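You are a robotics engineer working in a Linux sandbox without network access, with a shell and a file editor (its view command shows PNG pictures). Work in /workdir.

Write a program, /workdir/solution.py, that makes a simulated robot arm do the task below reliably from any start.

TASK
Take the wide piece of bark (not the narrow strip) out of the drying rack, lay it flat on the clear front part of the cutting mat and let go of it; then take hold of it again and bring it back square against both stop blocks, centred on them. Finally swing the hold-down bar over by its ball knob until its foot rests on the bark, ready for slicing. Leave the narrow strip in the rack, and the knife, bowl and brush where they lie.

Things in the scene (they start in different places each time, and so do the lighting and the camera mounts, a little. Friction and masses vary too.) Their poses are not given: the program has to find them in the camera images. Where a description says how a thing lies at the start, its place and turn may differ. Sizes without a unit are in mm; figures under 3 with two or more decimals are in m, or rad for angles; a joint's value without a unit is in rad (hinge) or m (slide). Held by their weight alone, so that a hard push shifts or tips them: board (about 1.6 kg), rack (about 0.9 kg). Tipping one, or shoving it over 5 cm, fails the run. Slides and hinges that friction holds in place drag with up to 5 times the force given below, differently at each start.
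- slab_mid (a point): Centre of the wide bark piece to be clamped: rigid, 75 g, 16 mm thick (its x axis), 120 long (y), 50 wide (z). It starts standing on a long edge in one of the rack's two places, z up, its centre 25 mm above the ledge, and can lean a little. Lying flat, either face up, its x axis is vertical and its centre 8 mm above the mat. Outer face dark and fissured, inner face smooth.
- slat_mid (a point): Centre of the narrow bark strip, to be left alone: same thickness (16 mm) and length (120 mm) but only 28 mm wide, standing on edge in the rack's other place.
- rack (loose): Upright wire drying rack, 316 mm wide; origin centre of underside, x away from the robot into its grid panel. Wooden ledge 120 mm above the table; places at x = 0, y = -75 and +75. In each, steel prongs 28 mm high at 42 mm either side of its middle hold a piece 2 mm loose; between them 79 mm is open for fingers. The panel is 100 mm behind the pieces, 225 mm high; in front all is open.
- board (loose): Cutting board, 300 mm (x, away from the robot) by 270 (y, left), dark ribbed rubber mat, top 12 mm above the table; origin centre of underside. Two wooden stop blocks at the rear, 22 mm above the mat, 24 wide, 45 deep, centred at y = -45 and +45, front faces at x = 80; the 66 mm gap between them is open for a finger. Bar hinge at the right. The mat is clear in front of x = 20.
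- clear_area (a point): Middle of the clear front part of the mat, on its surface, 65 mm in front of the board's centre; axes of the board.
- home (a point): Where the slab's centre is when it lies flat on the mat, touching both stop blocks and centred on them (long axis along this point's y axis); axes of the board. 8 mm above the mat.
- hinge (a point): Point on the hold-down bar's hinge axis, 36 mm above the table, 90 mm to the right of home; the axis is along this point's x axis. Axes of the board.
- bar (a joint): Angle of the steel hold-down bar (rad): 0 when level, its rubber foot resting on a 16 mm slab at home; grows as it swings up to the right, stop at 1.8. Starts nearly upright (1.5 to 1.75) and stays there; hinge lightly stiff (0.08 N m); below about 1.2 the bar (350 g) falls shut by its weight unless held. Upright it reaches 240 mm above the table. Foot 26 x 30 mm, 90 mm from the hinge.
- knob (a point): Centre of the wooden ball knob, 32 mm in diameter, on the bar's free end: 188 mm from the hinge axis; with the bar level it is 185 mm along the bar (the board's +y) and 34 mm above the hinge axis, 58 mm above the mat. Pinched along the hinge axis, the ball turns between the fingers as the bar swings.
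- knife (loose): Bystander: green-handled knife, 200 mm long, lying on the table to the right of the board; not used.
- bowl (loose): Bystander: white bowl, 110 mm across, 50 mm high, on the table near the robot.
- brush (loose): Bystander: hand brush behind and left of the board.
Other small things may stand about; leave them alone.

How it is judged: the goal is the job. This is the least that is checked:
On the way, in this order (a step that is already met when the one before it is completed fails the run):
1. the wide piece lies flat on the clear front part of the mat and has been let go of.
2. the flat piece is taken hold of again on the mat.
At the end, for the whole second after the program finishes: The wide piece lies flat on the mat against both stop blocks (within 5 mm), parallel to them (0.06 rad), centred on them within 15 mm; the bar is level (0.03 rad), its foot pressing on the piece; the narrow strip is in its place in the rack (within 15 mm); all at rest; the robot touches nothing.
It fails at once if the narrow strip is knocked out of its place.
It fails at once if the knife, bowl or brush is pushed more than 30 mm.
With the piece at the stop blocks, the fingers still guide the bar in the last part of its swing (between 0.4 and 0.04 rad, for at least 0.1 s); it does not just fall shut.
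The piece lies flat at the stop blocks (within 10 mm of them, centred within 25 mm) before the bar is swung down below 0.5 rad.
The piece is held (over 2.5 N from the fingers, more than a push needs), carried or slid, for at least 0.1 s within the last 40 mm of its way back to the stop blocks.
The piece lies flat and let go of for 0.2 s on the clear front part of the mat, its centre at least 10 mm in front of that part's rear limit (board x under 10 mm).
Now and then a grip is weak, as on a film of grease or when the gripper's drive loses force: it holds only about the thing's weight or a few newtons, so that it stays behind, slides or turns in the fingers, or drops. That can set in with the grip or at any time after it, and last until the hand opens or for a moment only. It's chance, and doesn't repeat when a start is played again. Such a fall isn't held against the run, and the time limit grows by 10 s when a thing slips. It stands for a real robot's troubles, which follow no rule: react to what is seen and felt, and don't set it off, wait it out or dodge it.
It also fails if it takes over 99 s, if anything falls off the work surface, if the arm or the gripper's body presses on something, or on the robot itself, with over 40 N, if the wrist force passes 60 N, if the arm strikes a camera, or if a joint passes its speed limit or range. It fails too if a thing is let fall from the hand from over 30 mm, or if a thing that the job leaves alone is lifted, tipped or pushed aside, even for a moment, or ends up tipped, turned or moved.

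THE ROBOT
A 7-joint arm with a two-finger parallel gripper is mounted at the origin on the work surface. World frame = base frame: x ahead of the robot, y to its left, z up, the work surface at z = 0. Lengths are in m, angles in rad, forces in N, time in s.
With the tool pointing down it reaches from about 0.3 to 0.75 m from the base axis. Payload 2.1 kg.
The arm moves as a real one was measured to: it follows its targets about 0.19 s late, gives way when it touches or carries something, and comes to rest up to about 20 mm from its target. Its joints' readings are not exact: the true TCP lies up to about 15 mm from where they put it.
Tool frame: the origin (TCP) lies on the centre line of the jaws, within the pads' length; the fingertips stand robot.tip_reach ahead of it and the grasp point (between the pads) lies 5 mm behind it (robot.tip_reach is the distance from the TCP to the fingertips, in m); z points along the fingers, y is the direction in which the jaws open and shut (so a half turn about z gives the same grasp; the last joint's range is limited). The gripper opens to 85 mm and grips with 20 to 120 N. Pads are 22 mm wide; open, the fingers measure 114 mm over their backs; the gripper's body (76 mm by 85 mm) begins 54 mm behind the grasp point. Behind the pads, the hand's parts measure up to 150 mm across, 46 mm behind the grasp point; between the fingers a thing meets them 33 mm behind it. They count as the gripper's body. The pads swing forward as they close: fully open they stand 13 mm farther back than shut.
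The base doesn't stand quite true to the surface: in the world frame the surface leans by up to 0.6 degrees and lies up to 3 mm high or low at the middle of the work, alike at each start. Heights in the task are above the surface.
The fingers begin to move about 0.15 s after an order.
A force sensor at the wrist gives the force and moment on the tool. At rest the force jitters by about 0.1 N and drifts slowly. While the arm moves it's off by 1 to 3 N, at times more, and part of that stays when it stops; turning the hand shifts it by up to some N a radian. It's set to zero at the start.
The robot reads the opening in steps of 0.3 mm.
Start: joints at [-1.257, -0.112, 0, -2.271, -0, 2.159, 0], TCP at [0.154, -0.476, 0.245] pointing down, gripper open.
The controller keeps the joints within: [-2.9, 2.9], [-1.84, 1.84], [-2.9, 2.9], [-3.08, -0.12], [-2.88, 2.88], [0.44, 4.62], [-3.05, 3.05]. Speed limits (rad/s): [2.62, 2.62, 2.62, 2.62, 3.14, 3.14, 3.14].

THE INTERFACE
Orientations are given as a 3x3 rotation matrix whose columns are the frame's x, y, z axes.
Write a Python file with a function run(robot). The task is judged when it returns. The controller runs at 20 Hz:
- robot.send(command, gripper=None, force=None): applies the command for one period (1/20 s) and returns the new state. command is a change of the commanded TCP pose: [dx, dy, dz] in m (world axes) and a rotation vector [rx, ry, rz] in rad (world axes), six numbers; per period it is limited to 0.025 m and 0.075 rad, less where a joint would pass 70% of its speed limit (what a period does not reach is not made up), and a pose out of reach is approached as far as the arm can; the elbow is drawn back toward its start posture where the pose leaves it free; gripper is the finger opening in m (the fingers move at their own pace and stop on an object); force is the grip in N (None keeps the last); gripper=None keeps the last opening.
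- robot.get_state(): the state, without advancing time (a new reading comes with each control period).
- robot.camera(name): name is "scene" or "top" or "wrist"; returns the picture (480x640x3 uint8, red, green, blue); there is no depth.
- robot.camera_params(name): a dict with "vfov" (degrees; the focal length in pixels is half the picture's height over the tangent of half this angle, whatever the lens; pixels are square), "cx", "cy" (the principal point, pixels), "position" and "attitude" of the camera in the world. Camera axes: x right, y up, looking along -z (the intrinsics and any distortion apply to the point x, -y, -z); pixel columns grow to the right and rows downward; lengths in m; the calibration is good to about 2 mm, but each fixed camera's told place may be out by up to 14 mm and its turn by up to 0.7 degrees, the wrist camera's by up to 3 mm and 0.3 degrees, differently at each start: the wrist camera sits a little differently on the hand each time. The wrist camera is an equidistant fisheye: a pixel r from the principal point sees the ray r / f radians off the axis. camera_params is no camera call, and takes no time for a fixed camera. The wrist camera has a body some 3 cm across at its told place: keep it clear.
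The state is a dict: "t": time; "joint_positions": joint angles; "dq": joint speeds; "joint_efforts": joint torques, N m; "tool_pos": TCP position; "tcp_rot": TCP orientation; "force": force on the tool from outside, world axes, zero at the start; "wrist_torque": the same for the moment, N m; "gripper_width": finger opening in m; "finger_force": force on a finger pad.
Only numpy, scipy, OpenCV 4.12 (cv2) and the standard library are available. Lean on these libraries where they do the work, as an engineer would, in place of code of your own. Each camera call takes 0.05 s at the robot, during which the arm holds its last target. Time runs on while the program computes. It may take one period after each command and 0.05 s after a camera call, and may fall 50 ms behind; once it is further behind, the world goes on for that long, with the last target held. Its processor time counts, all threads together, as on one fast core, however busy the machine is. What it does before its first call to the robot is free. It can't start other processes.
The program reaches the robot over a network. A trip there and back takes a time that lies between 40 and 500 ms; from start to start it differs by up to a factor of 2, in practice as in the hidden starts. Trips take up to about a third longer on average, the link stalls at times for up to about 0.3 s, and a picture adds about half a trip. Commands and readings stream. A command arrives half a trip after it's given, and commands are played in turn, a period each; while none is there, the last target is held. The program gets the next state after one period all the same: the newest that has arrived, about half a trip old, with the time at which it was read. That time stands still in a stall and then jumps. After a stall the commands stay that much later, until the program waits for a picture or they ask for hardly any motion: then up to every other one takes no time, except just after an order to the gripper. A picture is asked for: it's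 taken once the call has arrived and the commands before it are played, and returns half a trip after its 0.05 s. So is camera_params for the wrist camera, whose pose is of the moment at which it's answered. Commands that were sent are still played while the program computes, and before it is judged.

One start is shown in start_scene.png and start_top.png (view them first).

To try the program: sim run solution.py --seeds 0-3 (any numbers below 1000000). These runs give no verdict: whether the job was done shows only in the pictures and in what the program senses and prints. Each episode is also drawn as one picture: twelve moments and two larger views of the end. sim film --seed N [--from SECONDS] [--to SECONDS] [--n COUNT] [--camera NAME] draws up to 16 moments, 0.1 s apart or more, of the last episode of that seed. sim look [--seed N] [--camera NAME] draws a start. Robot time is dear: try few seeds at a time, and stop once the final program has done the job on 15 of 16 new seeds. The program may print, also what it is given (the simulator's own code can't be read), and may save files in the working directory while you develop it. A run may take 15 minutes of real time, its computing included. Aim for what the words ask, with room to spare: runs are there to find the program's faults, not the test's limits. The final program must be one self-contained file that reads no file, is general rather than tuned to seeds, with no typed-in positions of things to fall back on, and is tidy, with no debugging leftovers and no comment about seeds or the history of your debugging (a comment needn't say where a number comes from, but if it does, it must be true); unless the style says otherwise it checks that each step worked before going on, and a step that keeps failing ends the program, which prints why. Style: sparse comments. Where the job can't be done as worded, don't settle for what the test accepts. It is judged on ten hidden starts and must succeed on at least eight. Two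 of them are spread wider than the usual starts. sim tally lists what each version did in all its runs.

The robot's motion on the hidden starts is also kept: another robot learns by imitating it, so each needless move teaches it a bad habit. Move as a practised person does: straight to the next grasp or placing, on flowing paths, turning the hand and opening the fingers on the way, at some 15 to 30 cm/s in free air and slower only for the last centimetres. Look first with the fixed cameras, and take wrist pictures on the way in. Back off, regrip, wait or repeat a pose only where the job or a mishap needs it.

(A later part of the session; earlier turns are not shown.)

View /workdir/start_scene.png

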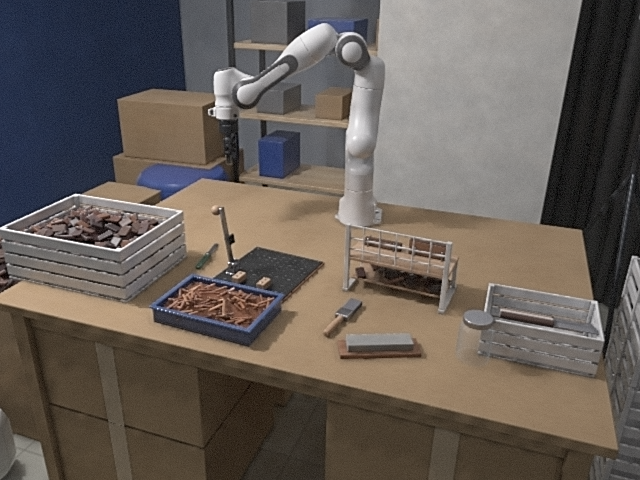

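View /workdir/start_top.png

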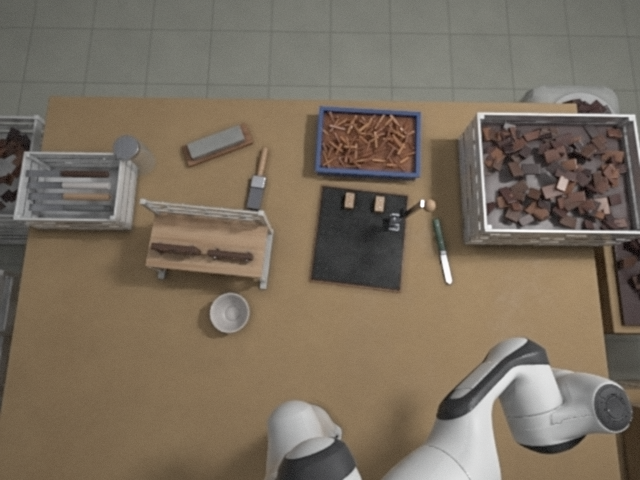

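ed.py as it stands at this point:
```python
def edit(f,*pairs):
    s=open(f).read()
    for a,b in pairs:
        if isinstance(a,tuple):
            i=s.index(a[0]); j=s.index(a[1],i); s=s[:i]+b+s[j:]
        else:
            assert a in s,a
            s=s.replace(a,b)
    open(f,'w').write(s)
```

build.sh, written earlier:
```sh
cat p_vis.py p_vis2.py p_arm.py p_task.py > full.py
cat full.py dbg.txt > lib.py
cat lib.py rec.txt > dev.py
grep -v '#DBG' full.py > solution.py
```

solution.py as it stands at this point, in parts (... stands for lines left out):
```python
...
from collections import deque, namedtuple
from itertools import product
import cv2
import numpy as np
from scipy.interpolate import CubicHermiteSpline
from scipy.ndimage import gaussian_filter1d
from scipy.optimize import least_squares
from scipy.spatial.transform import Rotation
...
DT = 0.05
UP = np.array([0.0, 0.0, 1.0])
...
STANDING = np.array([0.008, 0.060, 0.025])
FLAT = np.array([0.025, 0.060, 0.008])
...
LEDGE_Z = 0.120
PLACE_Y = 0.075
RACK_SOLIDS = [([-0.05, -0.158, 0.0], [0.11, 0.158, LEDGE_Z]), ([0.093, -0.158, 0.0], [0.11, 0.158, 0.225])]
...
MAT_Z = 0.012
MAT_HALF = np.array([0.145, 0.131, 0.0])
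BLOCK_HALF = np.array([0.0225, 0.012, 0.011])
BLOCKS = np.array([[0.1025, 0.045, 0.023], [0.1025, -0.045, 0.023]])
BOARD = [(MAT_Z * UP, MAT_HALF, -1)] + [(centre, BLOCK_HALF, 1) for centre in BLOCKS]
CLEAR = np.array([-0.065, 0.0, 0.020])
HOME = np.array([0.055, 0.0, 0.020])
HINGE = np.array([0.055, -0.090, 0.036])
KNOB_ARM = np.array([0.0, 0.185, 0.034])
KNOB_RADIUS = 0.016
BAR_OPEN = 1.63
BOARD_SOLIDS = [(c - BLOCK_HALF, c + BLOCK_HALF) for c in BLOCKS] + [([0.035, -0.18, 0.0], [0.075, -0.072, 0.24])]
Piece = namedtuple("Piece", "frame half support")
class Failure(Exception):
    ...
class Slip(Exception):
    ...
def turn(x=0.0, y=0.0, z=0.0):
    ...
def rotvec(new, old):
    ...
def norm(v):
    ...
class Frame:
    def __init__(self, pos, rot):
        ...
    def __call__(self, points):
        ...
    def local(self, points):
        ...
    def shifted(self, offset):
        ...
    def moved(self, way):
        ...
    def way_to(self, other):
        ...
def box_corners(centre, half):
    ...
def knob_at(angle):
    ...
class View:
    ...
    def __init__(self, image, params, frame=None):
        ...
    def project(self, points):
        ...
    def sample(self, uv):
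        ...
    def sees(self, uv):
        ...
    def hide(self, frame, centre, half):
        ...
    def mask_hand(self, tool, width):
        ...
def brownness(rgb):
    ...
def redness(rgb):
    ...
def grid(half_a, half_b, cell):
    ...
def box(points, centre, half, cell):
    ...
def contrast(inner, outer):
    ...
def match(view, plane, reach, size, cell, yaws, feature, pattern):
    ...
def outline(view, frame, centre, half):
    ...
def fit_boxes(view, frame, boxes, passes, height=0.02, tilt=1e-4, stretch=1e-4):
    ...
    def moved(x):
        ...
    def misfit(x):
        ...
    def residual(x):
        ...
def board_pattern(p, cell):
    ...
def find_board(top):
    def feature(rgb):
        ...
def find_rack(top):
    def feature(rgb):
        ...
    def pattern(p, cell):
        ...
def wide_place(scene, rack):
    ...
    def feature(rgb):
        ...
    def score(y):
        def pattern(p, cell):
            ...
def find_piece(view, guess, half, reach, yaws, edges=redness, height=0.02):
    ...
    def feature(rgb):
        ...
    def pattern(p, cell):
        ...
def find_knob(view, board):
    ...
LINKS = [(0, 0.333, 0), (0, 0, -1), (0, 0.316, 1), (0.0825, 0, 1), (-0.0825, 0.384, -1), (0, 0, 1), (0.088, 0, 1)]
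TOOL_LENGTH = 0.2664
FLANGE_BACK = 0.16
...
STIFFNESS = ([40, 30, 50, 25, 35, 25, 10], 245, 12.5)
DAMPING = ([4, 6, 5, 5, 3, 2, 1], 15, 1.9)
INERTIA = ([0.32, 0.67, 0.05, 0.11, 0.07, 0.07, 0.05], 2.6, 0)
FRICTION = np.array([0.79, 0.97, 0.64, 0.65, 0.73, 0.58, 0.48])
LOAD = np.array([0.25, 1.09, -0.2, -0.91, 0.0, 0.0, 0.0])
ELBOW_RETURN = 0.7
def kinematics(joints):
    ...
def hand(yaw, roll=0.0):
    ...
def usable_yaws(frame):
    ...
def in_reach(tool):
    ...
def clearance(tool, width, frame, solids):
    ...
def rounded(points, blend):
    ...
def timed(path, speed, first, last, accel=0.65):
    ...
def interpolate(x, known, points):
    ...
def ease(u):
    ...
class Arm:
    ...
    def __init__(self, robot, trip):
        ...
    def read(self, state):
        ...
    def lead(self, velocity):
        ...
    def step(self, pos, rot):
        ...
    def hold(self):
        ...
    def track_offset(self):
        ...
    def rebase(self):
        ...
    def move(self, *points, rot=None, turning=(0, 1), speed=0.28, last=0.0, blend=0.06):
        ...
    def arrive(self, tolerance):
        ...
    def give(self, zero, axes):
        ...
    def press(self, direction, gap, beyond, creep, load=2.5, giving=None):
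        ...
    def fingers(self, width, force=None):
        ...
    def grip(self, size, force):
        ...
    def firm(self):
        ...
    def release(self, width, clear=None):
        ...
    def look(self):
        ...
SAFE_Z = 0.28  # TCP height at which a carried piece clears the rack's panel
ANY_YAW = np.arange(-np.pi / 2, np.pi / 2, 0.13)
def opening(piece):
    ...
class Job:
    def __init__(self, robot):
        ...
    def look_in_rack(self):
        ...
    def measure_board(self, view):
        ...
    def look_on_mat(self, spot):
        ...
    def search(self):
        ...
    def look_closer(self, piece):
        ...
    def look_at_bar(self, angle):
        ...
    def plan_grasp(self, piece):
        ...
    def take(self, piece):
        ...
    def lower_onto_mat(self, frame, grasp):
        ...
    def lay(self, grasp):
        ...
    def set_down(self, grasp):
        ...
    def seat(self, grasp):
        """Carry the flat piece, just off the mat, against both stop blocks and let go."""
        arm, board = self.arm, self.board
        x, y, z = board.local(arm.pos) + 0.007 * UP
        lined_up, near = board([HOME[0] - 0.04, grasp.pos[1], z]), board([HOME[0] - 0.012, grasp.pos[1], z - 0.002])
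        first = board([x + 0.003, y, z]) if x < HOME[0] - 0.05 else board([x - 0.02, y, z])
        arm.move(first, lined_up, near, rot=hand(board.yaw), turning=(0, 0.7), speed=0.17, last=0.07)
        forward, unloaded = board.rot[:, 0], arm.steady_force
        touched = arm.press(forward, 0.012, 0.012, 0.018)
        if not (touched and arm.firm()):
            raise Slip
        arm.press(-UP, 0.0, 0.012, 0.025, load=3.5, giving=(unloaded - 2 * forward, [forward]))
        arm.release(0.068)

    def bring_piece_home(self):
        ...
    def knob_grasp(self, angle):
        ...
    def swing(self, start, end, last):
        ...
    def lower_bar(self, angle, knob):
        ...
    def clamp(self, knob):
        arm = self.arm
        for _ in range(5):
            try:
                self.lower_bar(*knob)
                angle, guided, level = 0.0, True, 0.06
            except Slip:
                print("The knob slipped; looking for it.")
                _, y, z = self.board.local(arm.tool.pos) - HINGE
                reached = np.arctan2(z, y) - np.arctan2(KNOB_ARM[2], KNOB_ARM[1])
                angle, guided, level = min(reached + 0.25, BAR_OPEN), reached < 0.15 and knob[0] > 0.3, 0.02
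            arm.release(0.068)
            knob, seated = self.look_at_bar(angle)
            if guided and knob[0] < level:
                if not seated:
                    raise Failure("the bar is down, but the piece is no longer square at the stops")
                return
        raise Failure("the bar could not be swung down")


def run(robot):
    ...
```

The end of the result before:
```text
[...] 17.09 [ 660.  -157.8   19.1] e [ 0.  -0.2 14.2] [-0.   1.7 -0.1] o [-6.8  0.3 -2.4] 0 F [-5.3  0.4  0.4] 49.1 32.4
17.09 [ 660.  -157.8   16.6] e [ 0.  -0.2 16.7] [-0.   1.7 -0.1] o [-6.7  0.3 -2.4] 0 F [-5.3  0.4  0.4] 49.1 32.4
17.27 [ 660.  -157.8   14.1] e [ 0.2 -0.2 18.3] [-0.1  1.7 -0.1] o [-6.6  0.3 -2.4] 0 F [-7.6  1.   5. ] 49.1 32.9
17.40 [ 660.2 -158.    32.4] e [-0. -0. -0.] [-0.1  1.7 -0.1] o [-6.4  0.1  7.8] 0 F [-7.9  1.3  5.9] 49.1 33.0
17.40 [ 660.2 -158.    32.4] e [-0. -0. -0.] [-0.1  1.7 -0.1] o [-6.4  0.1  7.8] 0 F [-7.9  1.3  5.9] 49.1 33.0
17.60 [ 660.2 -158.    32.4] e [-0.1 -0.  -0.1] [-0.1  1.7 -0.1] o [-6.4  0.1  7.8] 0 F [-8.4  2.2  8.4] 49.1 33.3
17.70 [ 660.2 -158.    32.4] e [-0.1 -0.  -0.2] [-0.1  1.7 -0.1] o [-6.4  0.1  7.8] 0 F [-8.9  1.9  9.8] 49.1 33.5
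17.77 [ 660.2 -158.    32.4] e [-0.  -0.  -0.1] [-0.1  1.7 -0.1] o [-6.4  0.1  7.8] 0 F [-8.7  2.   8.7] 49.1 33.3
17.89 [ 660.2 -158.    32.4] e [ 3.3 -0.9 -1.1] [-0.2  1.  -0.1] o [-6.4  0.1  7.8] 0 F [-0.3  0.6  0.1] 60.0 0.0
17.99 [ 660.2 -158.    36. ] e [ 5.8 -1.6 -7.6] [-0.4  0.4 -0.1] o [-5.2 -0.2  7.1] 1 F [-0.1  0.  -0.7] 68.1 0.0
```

```bash
cd /workdir && cat > e3.py <<'E'
from ed import edit
edit('p_task.py',("board.local(arm.pos) + 0.007 * UP","board.local(arm.pos) + 0.011 * UP"),
("arm.press(-UP, 0.0, 0.012, 0.025, load=3.5, giving=(unloaded - 2 * forward, [forward]))","arm.press(-UP, 0.004, 0.012, 0.025, load=3.5, giving=(unloaded - 2 * forward, [forward]))"),
("0.0, True, 0.06","0.0, True, 0.08"))
E
python3 e3.py; sh build.sh; python3 -m pyflakes solution.py 2>&1 | head; python3 - <<'E'
import re,collections
s=open('/workdir/solution.py').read()
c=collections.Counter(re.findall(r'[A-Za-z_]\w*',s))
import ast
t=ast.parse(s)
for n in ast.walk(t):
    nm=n.name if isinstance(n,(ast.FunctionDef,ast.ClassDef)) else n.id if isinstance(n,ast.Name) and isinstance(n.ctx,ast.Store) else n.attr if isinstance(n,ast.Attribute) and isinstance(n.ctx,ast.Store) else n.arg if isinstance(n,ast.arg) else None
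    if nm and c[nm]==1: print('unused',nm)
for f in ast.walk(t):
    if isinstance(f,ast.FunctionDef):
        st={n.id for n in ast.walk(f) if isinstance(n,ast.Name) and isinstance(n.ctx,ast.Store)}|{a.arg for a in f.args.args}
        ld={n.id for n in ast.walk(f) if isinstance(n,ast.Name) and isinstance(n.ctx,ast.Load)}
        if st-ld-{'_','self'}: print(f.name,st-ld)
E
grep -n "log(\|show(\|trace(" solution.py; wc solution.py
sim run dev.py --seeds 30,33 | grep -v ' look '
```

```text
unused __call__
  879  4951 40679 solution.py
seed 30: ran (27.28 s, 0.32 s of it while the program computed)
  peaks (forces smoothed over 0.04 s; joint_speed as a share of its limit): {'wrist_N': 9.29, 'joint_speed': 0.45}
  printed:
    0.00 side 0.4965 0.226
    0.00 board [ 0.5123 -0.2431 -0.    ] -0.0724 rack [0.435 0.32  0.   ] -0.2 -0.075 trip 0.1167
    4.06 piece 0.008 redness 0.145 [0.4525 0.254  0.1402] -0.2204 0.9344 0.7428
    6.41 grip 0.0153 39.3467 [-0.8439 -0.3183  1.0039] [-0.0007 -0.0002  0.001 ]
    10.54 touch [ 0.0007 -0.0007 -0.0003] [1.4859 0.0238 4.5416] [0.8482 0.2294 0.4954]
    12.61 board [ 0.5255 -0.2523  0.0042] [-0.0297 -0.0056 -0.0663] 0.9043
    12.61 piece 0.025 brownness 0.0238 [ 0.4861 -0.2277  0.0194] -0.0747 0.9 0.8001
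    12.61 rel [-0.0409  0.0214  0.0161] [-0.0409  0.0216  0.015 ]
    14.39 grip 0.0494 32.6538 [0.0194 0.0738 1.6857] [-0.0001 -0.0017  0.0027]
    15.96 stops True [ 0.0541 -0.0001  0.0305] [-2.424   0.7206 -0.6432] [-2.0362  0.7714 -0.614 ] -0.0024
    16.71 down [ 0.0542 -0.0007  0.0246] [-4.5139  1.4442  4.827 ] [ 0.3168  1.0439 -0.4738]
    19.23 board [ 0.5191 -0.2609 -0.001 ] [-0.0279  0.01   -0.0796] 0.9669
    19.23 piece 0.025 brownness 0.0185 [ 0.574  -0.2633  0.0182] -0.0927 0.8548 0.7322
    19.23 rel [-0.0003  0.0014 -0.0003] -0.013
    19.23 knob 1.748 -0.003 [ 0.5609 -0.4147  0.215 ] 0.4168 0.3351
    21.31 grip 0.0301 29.4132 [ 0.3606 -0.0768  3.3567] [-0.001   0.0009  0.0008]
    24.22 shut [ 0.0003  0.     -0.0046] [-1.0322  0.6639  5.0469] [ 0.6351  0.2814 -0.3229] [ 0.0013 -0.0029  0.0022 -0.0078  0.0036  0.0004]
    25.58 board [ 0.5249 -0.2557  0.0042] [-0.0236 -0.0132 -0.0723] 0.9533
    25.58 piece 0.025 brownness 0.025 [ 0.5783 -0.2586  0.024 ] -0.0883 0.6774 0.3317
    25.58 rel [-0.0013  0.0005 -0.0009] -0.0162
    25.58 knob -0.016 -0.0007 [ 0.5851 -0.1627  0.0698] 0.7405 0.4718
    Done: the piece lies at the stops under the bar.
    saved data/r019.pkl
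seed 33: ran (28.0 s, 0.32 s of it while the program computed)
  peaks (forces smoothed over 0.04 s; joint_speed as a share of its limit): {'wrist_N': 10.18, 'joint_speed': 0.4}
  printed:
    0.00 side 0.119 0.2971
    0.00 board [ 0.4758 -0.2313 -0.    ] -0.0777 rack [0.56 0.22 0.  ] -0.65 0.075 trip 0.0667
    4.28 piece 0.008 redness 0.145 [0.6173 0.2871 0.1404] -0.6139 1.0 0.7697
    6.41 grip 0.0153 38.9486 [-0.8327 -0.3806  0.2218] [ 0.0008 -0.0002 -0.0013]
    10.92 touch [ 0.0006 -0.0007 -0.0027] [ 2.8262 -0.1301  4.2852] [ 2.7195  0.1764 -0.8243]
    13.27 board [ 0.4826 -0.2362  0.005 ] [-0.0256 -0.0014 -0.0719] 0.883
    13.27 piece 0.025 brownness 0.0249 [ 0.4314 -0.2181  0.0206] -0.084 0.975 0.8803
    13.27 rel [-0.0523  0.014   0.0161] [-0.0524  0.0142  0.0156]
    15.28 grip 0.0491 31.899 [-0.0004 -0.3756  0.978 ] [-0.0009  0.0005  0.0026]
    16.98 stops True [0.0538 0.0005 0.0324] [-2.1651  0.3004 -0.3   ] [-1.6122  0.3721 -0.3477] -0.0011
    17.62 down [0.054  0.0003 0.0262] [-5.9416  3.5072  5.4801] [-0.6269  0.0762 -0.9775]
    20.02 board [ 0.4763 -0.2446  0.0005] [-0.0257 -0.0033 -0.0836] 0.9669
    20.02 piece 0.025 brownness 0.0207 [ 0.5311 -0.2465  0.0199] -0.0973 0.8548 0.7479
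    20.02 rel [-0.0002  0.0022 -0.0008] -0.0137
    20.02 knob 1.64 -0.0007 [ 0.5184 -0.3797  0.2224] 0.5157 0.2884
    21.81 grip 0.0301 29.6173 [ 0.6842 -0.2953  2.955 ] [-0.0022  0.001   0.0001]
    25.03 shut [-0.0004  0.0029 -0.0077] [-3.1023 -0.1583  5.1116] [ 0.3476 -0.3338 -0.4293] [ 0.0003 -0.0029  0.0026 -0.0109  0.0056  0.0013]
    26.38 board [ 0.4819 -0.2394  0.0052] [-0.0442 -0.0071 -0.0779] 0.972
    26.38 piece 0.025 brownness 0.0256 [ 0.5362 -0.2418  0.0255] -0.0826 0.6552 0.3931
    26.38 rel [-0.0005  0.001  -0.0001] -0.0049
    26.38 knob 0.012 -0.0015 [ 0.5423 -0.1462  0.0736] 0.7677 0.51
    Done: the piece lies at the stops under the bar.
    saved data/r018.pkl
seed 30 drawn, picture: /workdir/pics/film_60_30.png
seed 33 drawn, picture: /workdir/pics/film_60_33.png
2 run
```

```bash
cd /workdir && cat > mont.py <<'E'
import sys,glob,cv2,numpy as np,os
rows=[]
for s in sys.argv[1:]:
    f=max(glob.glob('pics/film_*_%s.png'%s),key=os.path.getmtime); im=cv2.imread(f)[675:]
    w=cv2.resize(im[130:330,160:420],None,fx=2.25,fy=2.25,interpolation=cv2.INTER_CUBIC); cv2.putText(w,s,(5,25),0,.9,(0,0,255),2)
    rows.append(np.hstack([w,im[:,640:1120]]))
if len(rows)%2: rows.append(rows[0]*0)
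cv2.imwrite('pics/m.png',np.vstack([np.hstack(rows[i:i+2]) for i in range(0,len(rows),2)]))
E
sim run solution.py --seeds 100-103; python3 mont.py 100 101 102 103
```

View /workdir/pics/m.png

```text
seed 100: ran (27.93 s, 0.3 s of it while the program computed)
  peaks (forces smoothed over 0.04 s; joint_speed as a share of its limit): {'wrist_N': 9.04, 'joint_speed': 0.4}
  printed:
    Done: the piece lies at the stops under the bar.
seed 101: ran (28.24 s, 0.3 s of it while the program computed)
  peaks (forces smoothed over 0.04 s; joint_speed as a share of its limit): {'wrist_N': 10.46, 'joint_speed': 0.37}
  printed:
    Done: the piece lies at the stops under the bar.
seed 102: ran (28.53 s, 0.32 s of it while the program computed)
  peaks (forces smoothed over 0.04 s; joint_speed as a share of its limit): {'wrist_N': 13.83, 'joint_speed': 0.39}
  printed:
    Done: the piece lies at the stops under the bar.
seed 103: ran (29.12 s, 0.6 s of it while the program computed)
  peaks (forces smoothed over 0.04 s; joint_speed as a share of its limit): {'wrist_N': 11.17, 'joint_speed': 0.34}
  printed:
    The piece slipped; looking for it.
    Stopped: the piece lies where the hand does not fit
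seed 100 drawn, picture: /workdir/pics/film_64_100.png
seed 101 drawn, picture: /workdir/pics/film_64_101.png
seed 102 drawn, picture: /workdir/pics/film_64_102.png
seed 103 drawn, picture: /workdir/pics/film_64_103.png
4 run
```

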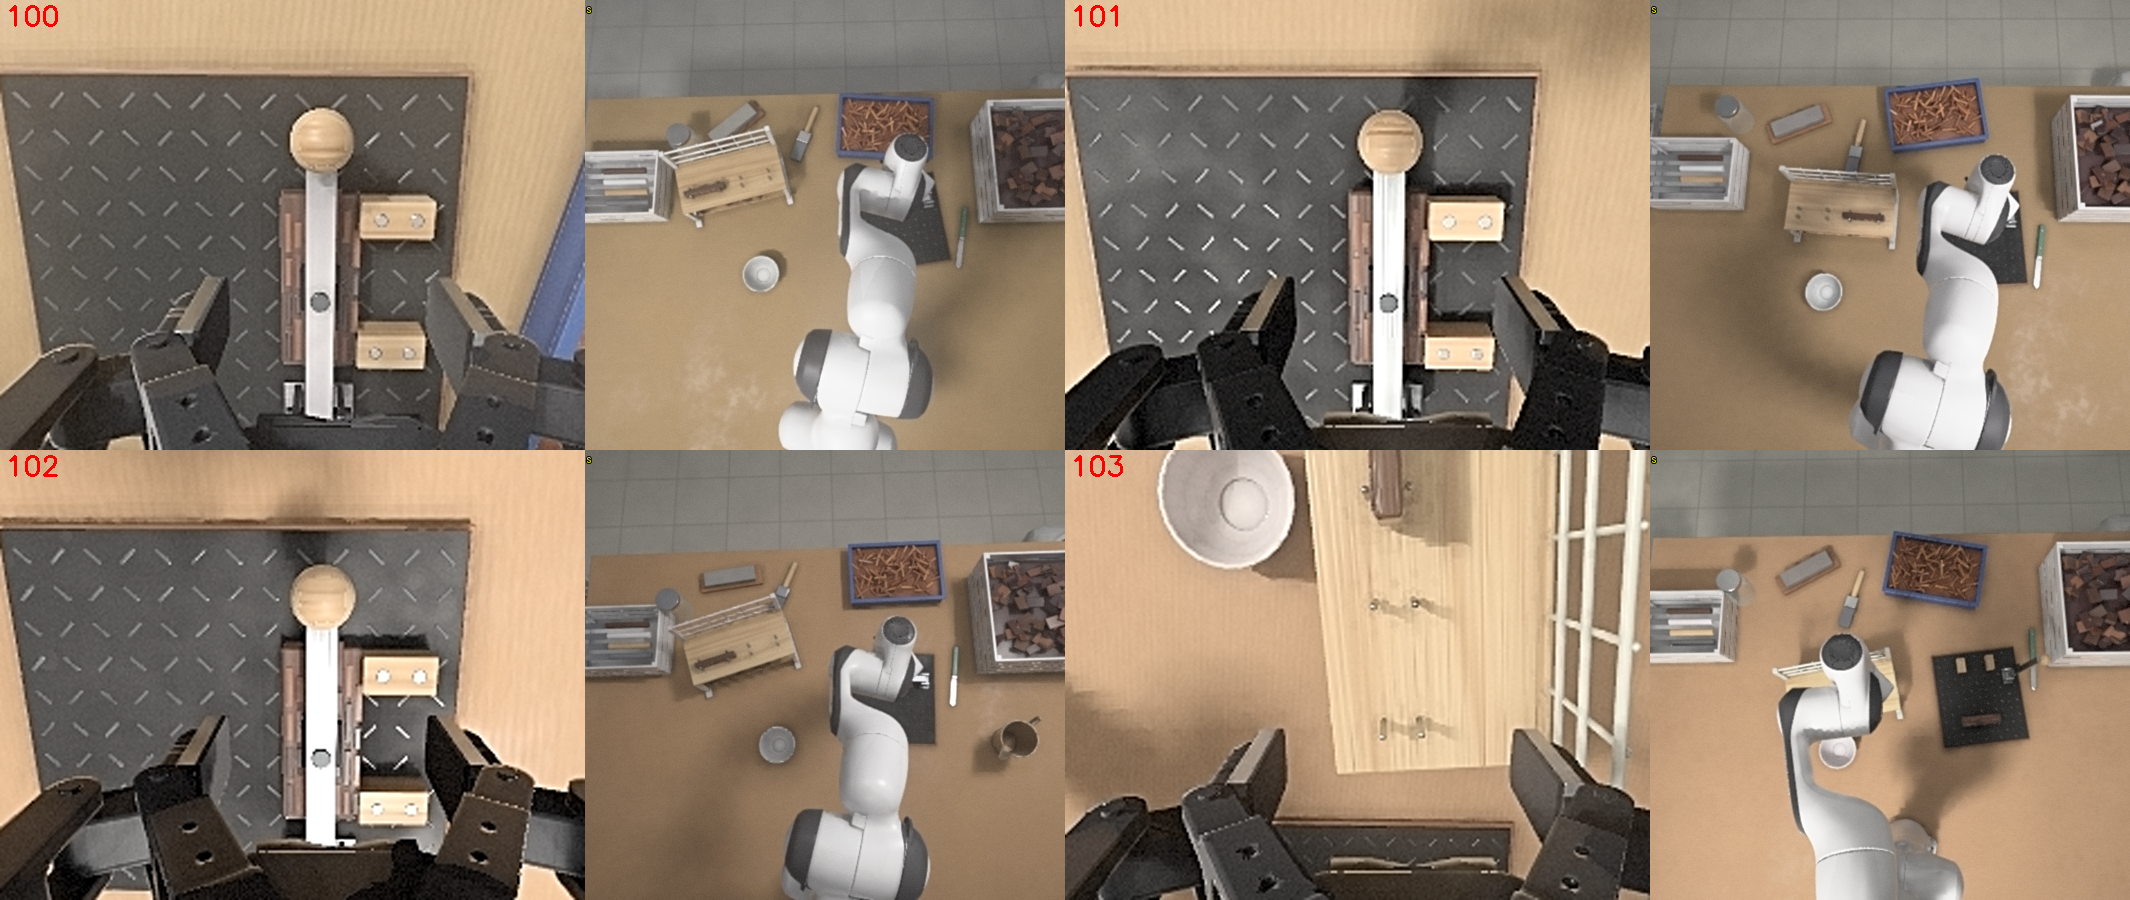

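```bash
cd /workdir && sim film --seed 103 --from 7 --to 28 --n 16 --camera wrist
```

```text
picture: /workdir/pics/part_2_103.png
```

View /workdir/pics/part_2_103.png

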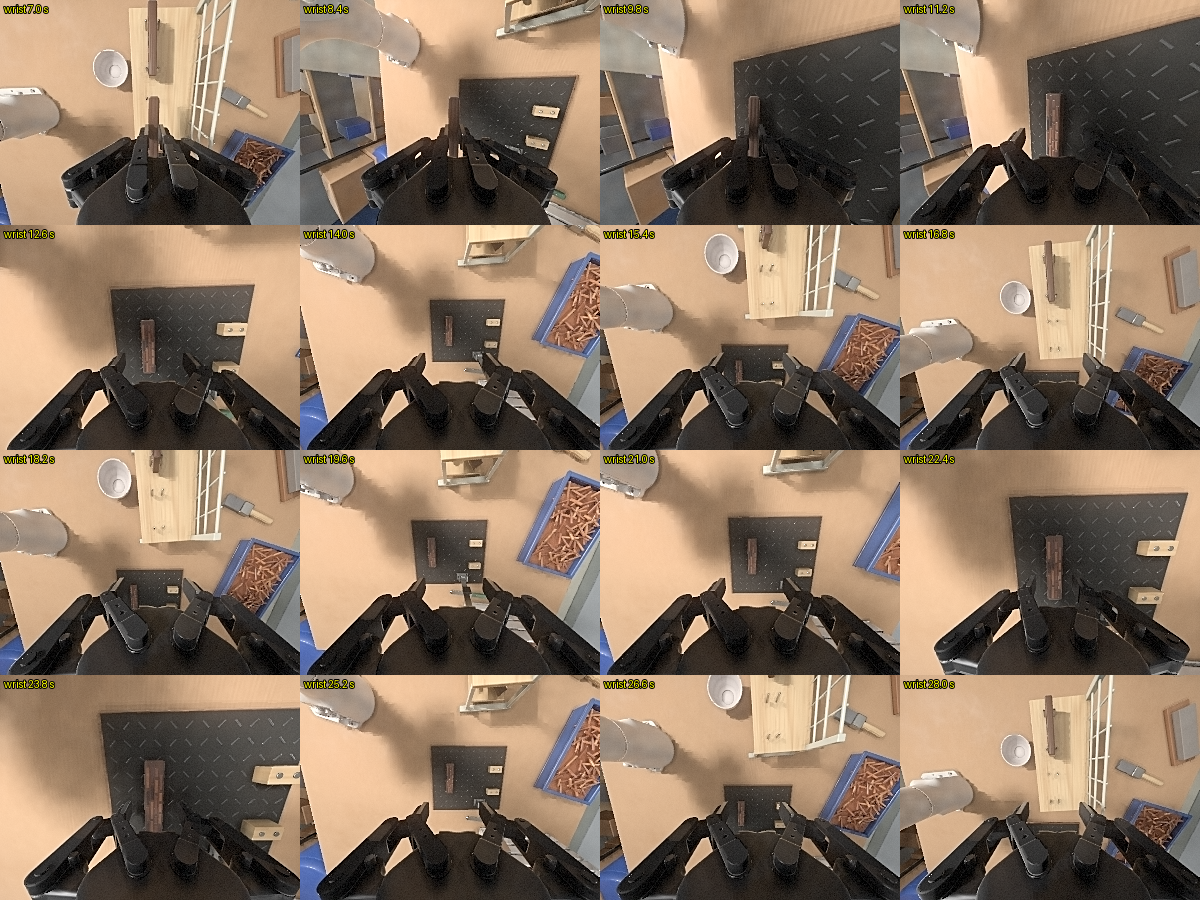

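```bash
cd /workdir && sim film --seed 103 --from 9.6 --to 11.2 --n 16 --camera wrist; sim run dev.py --seeds 103 | grep -v ' look '
```

View /workdir/pics/part_3_103.png

```text
picture: /workdir/pics/part_3_103.png
seed 103: ran (40.38 s, 1.14 s of it while the program computed)
  peaks (forces smoothed over 0.04 s; joint_speed as a share of its limit): {'wrist_N': 10.87, 'joint_speed': 0.34}
  printed:
    0.00 side 0.2339 0.2112
    0.00 board [ 0.4367 -0.215  -0.    ] 0.0991 rack [0.415 0.19  0.   ] 0.15 -0.075 trip 0.1222
    3.79 piece 0.008 redness 0.145 [0.4301 0.094  0.1412] 0.1675 0.8644 0.6307
    5.96 grip 0.014 39.0013 [-0.2302  0.3422  0.8801] [0.001  0.0016 0.0019]
    9.80 touch [-0.0005 -0.     -0.0021] [-0.4685  0.4137  4.2264] [-0.6284 -0.12   -1.1211]
    12.14 board [ 0.4396 -0.2491  0.0045] [-0.0284 -0.0033  0.1135] 0.8817
    12.14 piece 0.025 brownness 0.0244 [ 0.3793 -0.2481  0.014 ] 0.1099 0.4625 0.6089
    12.14 rel [-0.0598  0.0076  0.0098] [-0.0598  0.0076  0.0094]
    13.86 piece 0.025 redness 0.014 [ 0.3662 -0.2541  0.0286] 0.1067 0.0 0.5636
    13.86 piece 0.008 redness 0.031 [ 0.3664 -0.2551  0.0111] 0.1067 0.0 0.6147
    13.86 piece 0.025 redness 0.128 [ 0.3715 -0.2494  0.1147] 0.3194 0.0 0.3182
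    13.86 piece 0.008 redness 0.145 [ 0.3667 -0.2494  0.1508] 0.1019 0.7755 0.5573
    16.10 piece 0.025 redness 0.014 [0.3119 0.2577 0.0107] 0.1588 0.4038 0.4559
    16.10 piece 0.008 redness 0.031 [ 0.4559 -0.0691  0.0299] -1.4067 0.5263 0.4693
    16.10 piece 0.025 redness 0.128 [ 0.4442 -0.0232  0.1292] -1.414 0.8182 0.6507
    16.10 piece 0.008 redness 0.145 [ 0.435  -0.0079  0.1455] -1.4107 0.64 0.4394
    17.59 piece 0.025 redness 0.014 [ 0.4336 -0.0745 -0.0156] 0.1113 0.3333 0.4273
    17.59 piece 0.008 redness 0.031 [0.3603 0.1108 0.0288] 0.1773 0.5 0.4329
    17.59 piece 0.025 redness 0.128 [ 0.5056 -0.0322  0.1175] -0.388 0.1594 0.4053
    17.59 piece 0.008 redness 0.145 [0.5497 0.0959 0.1506] 0.1862 0.8772 0.4481
    19.47 piece 0.025 redness 0.014 [ 0.3675 -0.2552  0.0278] 0.1008 0.0 0.5667
    19.47 piece 0.008 redness 0.031 [ 0.3655 -0.2555  0.0127] 0.1039 1.0 0.6152
    19.47 piece 0.025 redness 0.128 [ 0.3893 -0.2518  0.1427] 0.2759 0.0 0.3099
    19.47 piece 0.008 redness 0.145 [ 0.3891 -0.2379  0.1507] 0.1026 0.7455 0.5634
    21.57 piece 0.008 redness 0.0127 [ 0.3677 -0.2478  0.0085] 0.1119 0.0 0.5514
    23.38 grip 0.0268 40.5157 [-0.7064 -0.3099  0.2206] [-0.0003  0.0004  0.0023]
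    The piece slipped; looking for it.
    25.22 piece 0.025 redness 0.014 [ 0.3623 -0.2551  0.0278] 0.0866 0.0 0.5595
    25.22 piece 0.008 redness 0.031 [ 0.3623 -0.2549  0.0136] 0.0845 0.0 0.6176
    25.22 piece 0.025 redness 0.128 [ 0.3657 -0.2454  0.0843] 0.1664 0.4348 0.3088
    25.22 piece 0.008 redness 0.145 [ 0.3586 -0.2302  0.149 ] 0.0865 0.6667 0.5545
    27.48 piece 0.025 redness 0.014 [0.3104 0.2672 0.0093] 0.1667 0.4082 0.4559
    27.48 piece 0.008 redness 0.031 [ 0.456  -0.0698  0.0299] -1.4075 0.5263 0.481
    27.48 piece 0.025 redness 0.128 [ 0.4482 -0.0231  0.1292] -1.4127 0.9 0.6338
    27.48 piece 0.008 redness 0.145 [ 0.4311 -0.0087  0.1456] -1.415 0.6667 0.4317
    28.92 piece 0.025 redness 0.014 [ 0.5406 -0.0525  0.014 ] 0.2492 0.0 0.452
    28.92 piece 0.008 redness 0.031 [0.3593 0.1113 0.031 ] 0.1731 0.4651 0.4353
    28.92 piece 0.025 redness 0.128 [ 0.4887 -0.0262  0.1378] -0.5027 0.1806 0.406
    28.92 piece 0.008 redness 0.145 [0.548  0.0953 0.1534] 0.1855 0.8276 0.432
    30.66 piece 0.025 redness 0.014 [ 0.3647 -0.2552  0.0279] 0.0692 0.0 0.5801
    30.66 piece 0.008 redness 0.031 [ 0.3626 -0.2557  0.0122] 0.0751 0.9608 0.6046
    30.66 piece 0.025 redness 0.128 [ 0.3821 -0.2345  0.0854] 0.0747 0.4853 0.3204
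    30.66 piece 0.008 redness 0.145 [ 0.3857 -0.2515  0.1382] 0.0707 0.8298 0.5486
    32.59 piece 0.008 redness 0.0122 [ 0.3647 -0.2483  0.0086] 0.0911 0.0 0.5429
    34.31 grip 0.0271 40.6125 [ 0.2044 -0.0205 -0.1641] [-0.0003  0.0003  0.0013]
    The piece slipped; looking for it.
    36.18 piece 0.025 redness 0.014 [ 0.3596 -0.2551  0.028 ] 0.0548 0.0 0.5614
    36.18 piece 0.008 redness 0.031 [ 0.3596 -0.2551  0.0124] 0.0558 0.0 0.6138
    36.18 piece 0.025 redness 0.128 [ 0.3622 -0.2546  0.1129] 0.2955 0.4143 0.3156
    36.18 piece 0.008 redness 0.145 [ 0.358  -0.2538  0.1292] 0.0523 0.7347 0.5372
    38.57 piece 0.025 redness 0.014 [ 0.4702 -0.0827  0.0141] 1.7285 0.6061 0.4644
    38.57 piece 0.008 redness 0.031 [0.5729 0.2529 0.0405] 0.1815 0.8214 0.4847
    38.57 piece 0.025 redness 0.128 [ 0.4441 -0.0225  0.1291] -1.4144 0.9 0.6472
    38.57 piece 0.008 redness 0.145 [ 0.455  -0.004   0.1455] -1.4137 0.7826 0.4155
    Stopped: the piece lies where the hand does not fit
    saved data/r020.pkl
seed 103 drawn, picture: /workdir/pics/film_65_103.png
1 run
```

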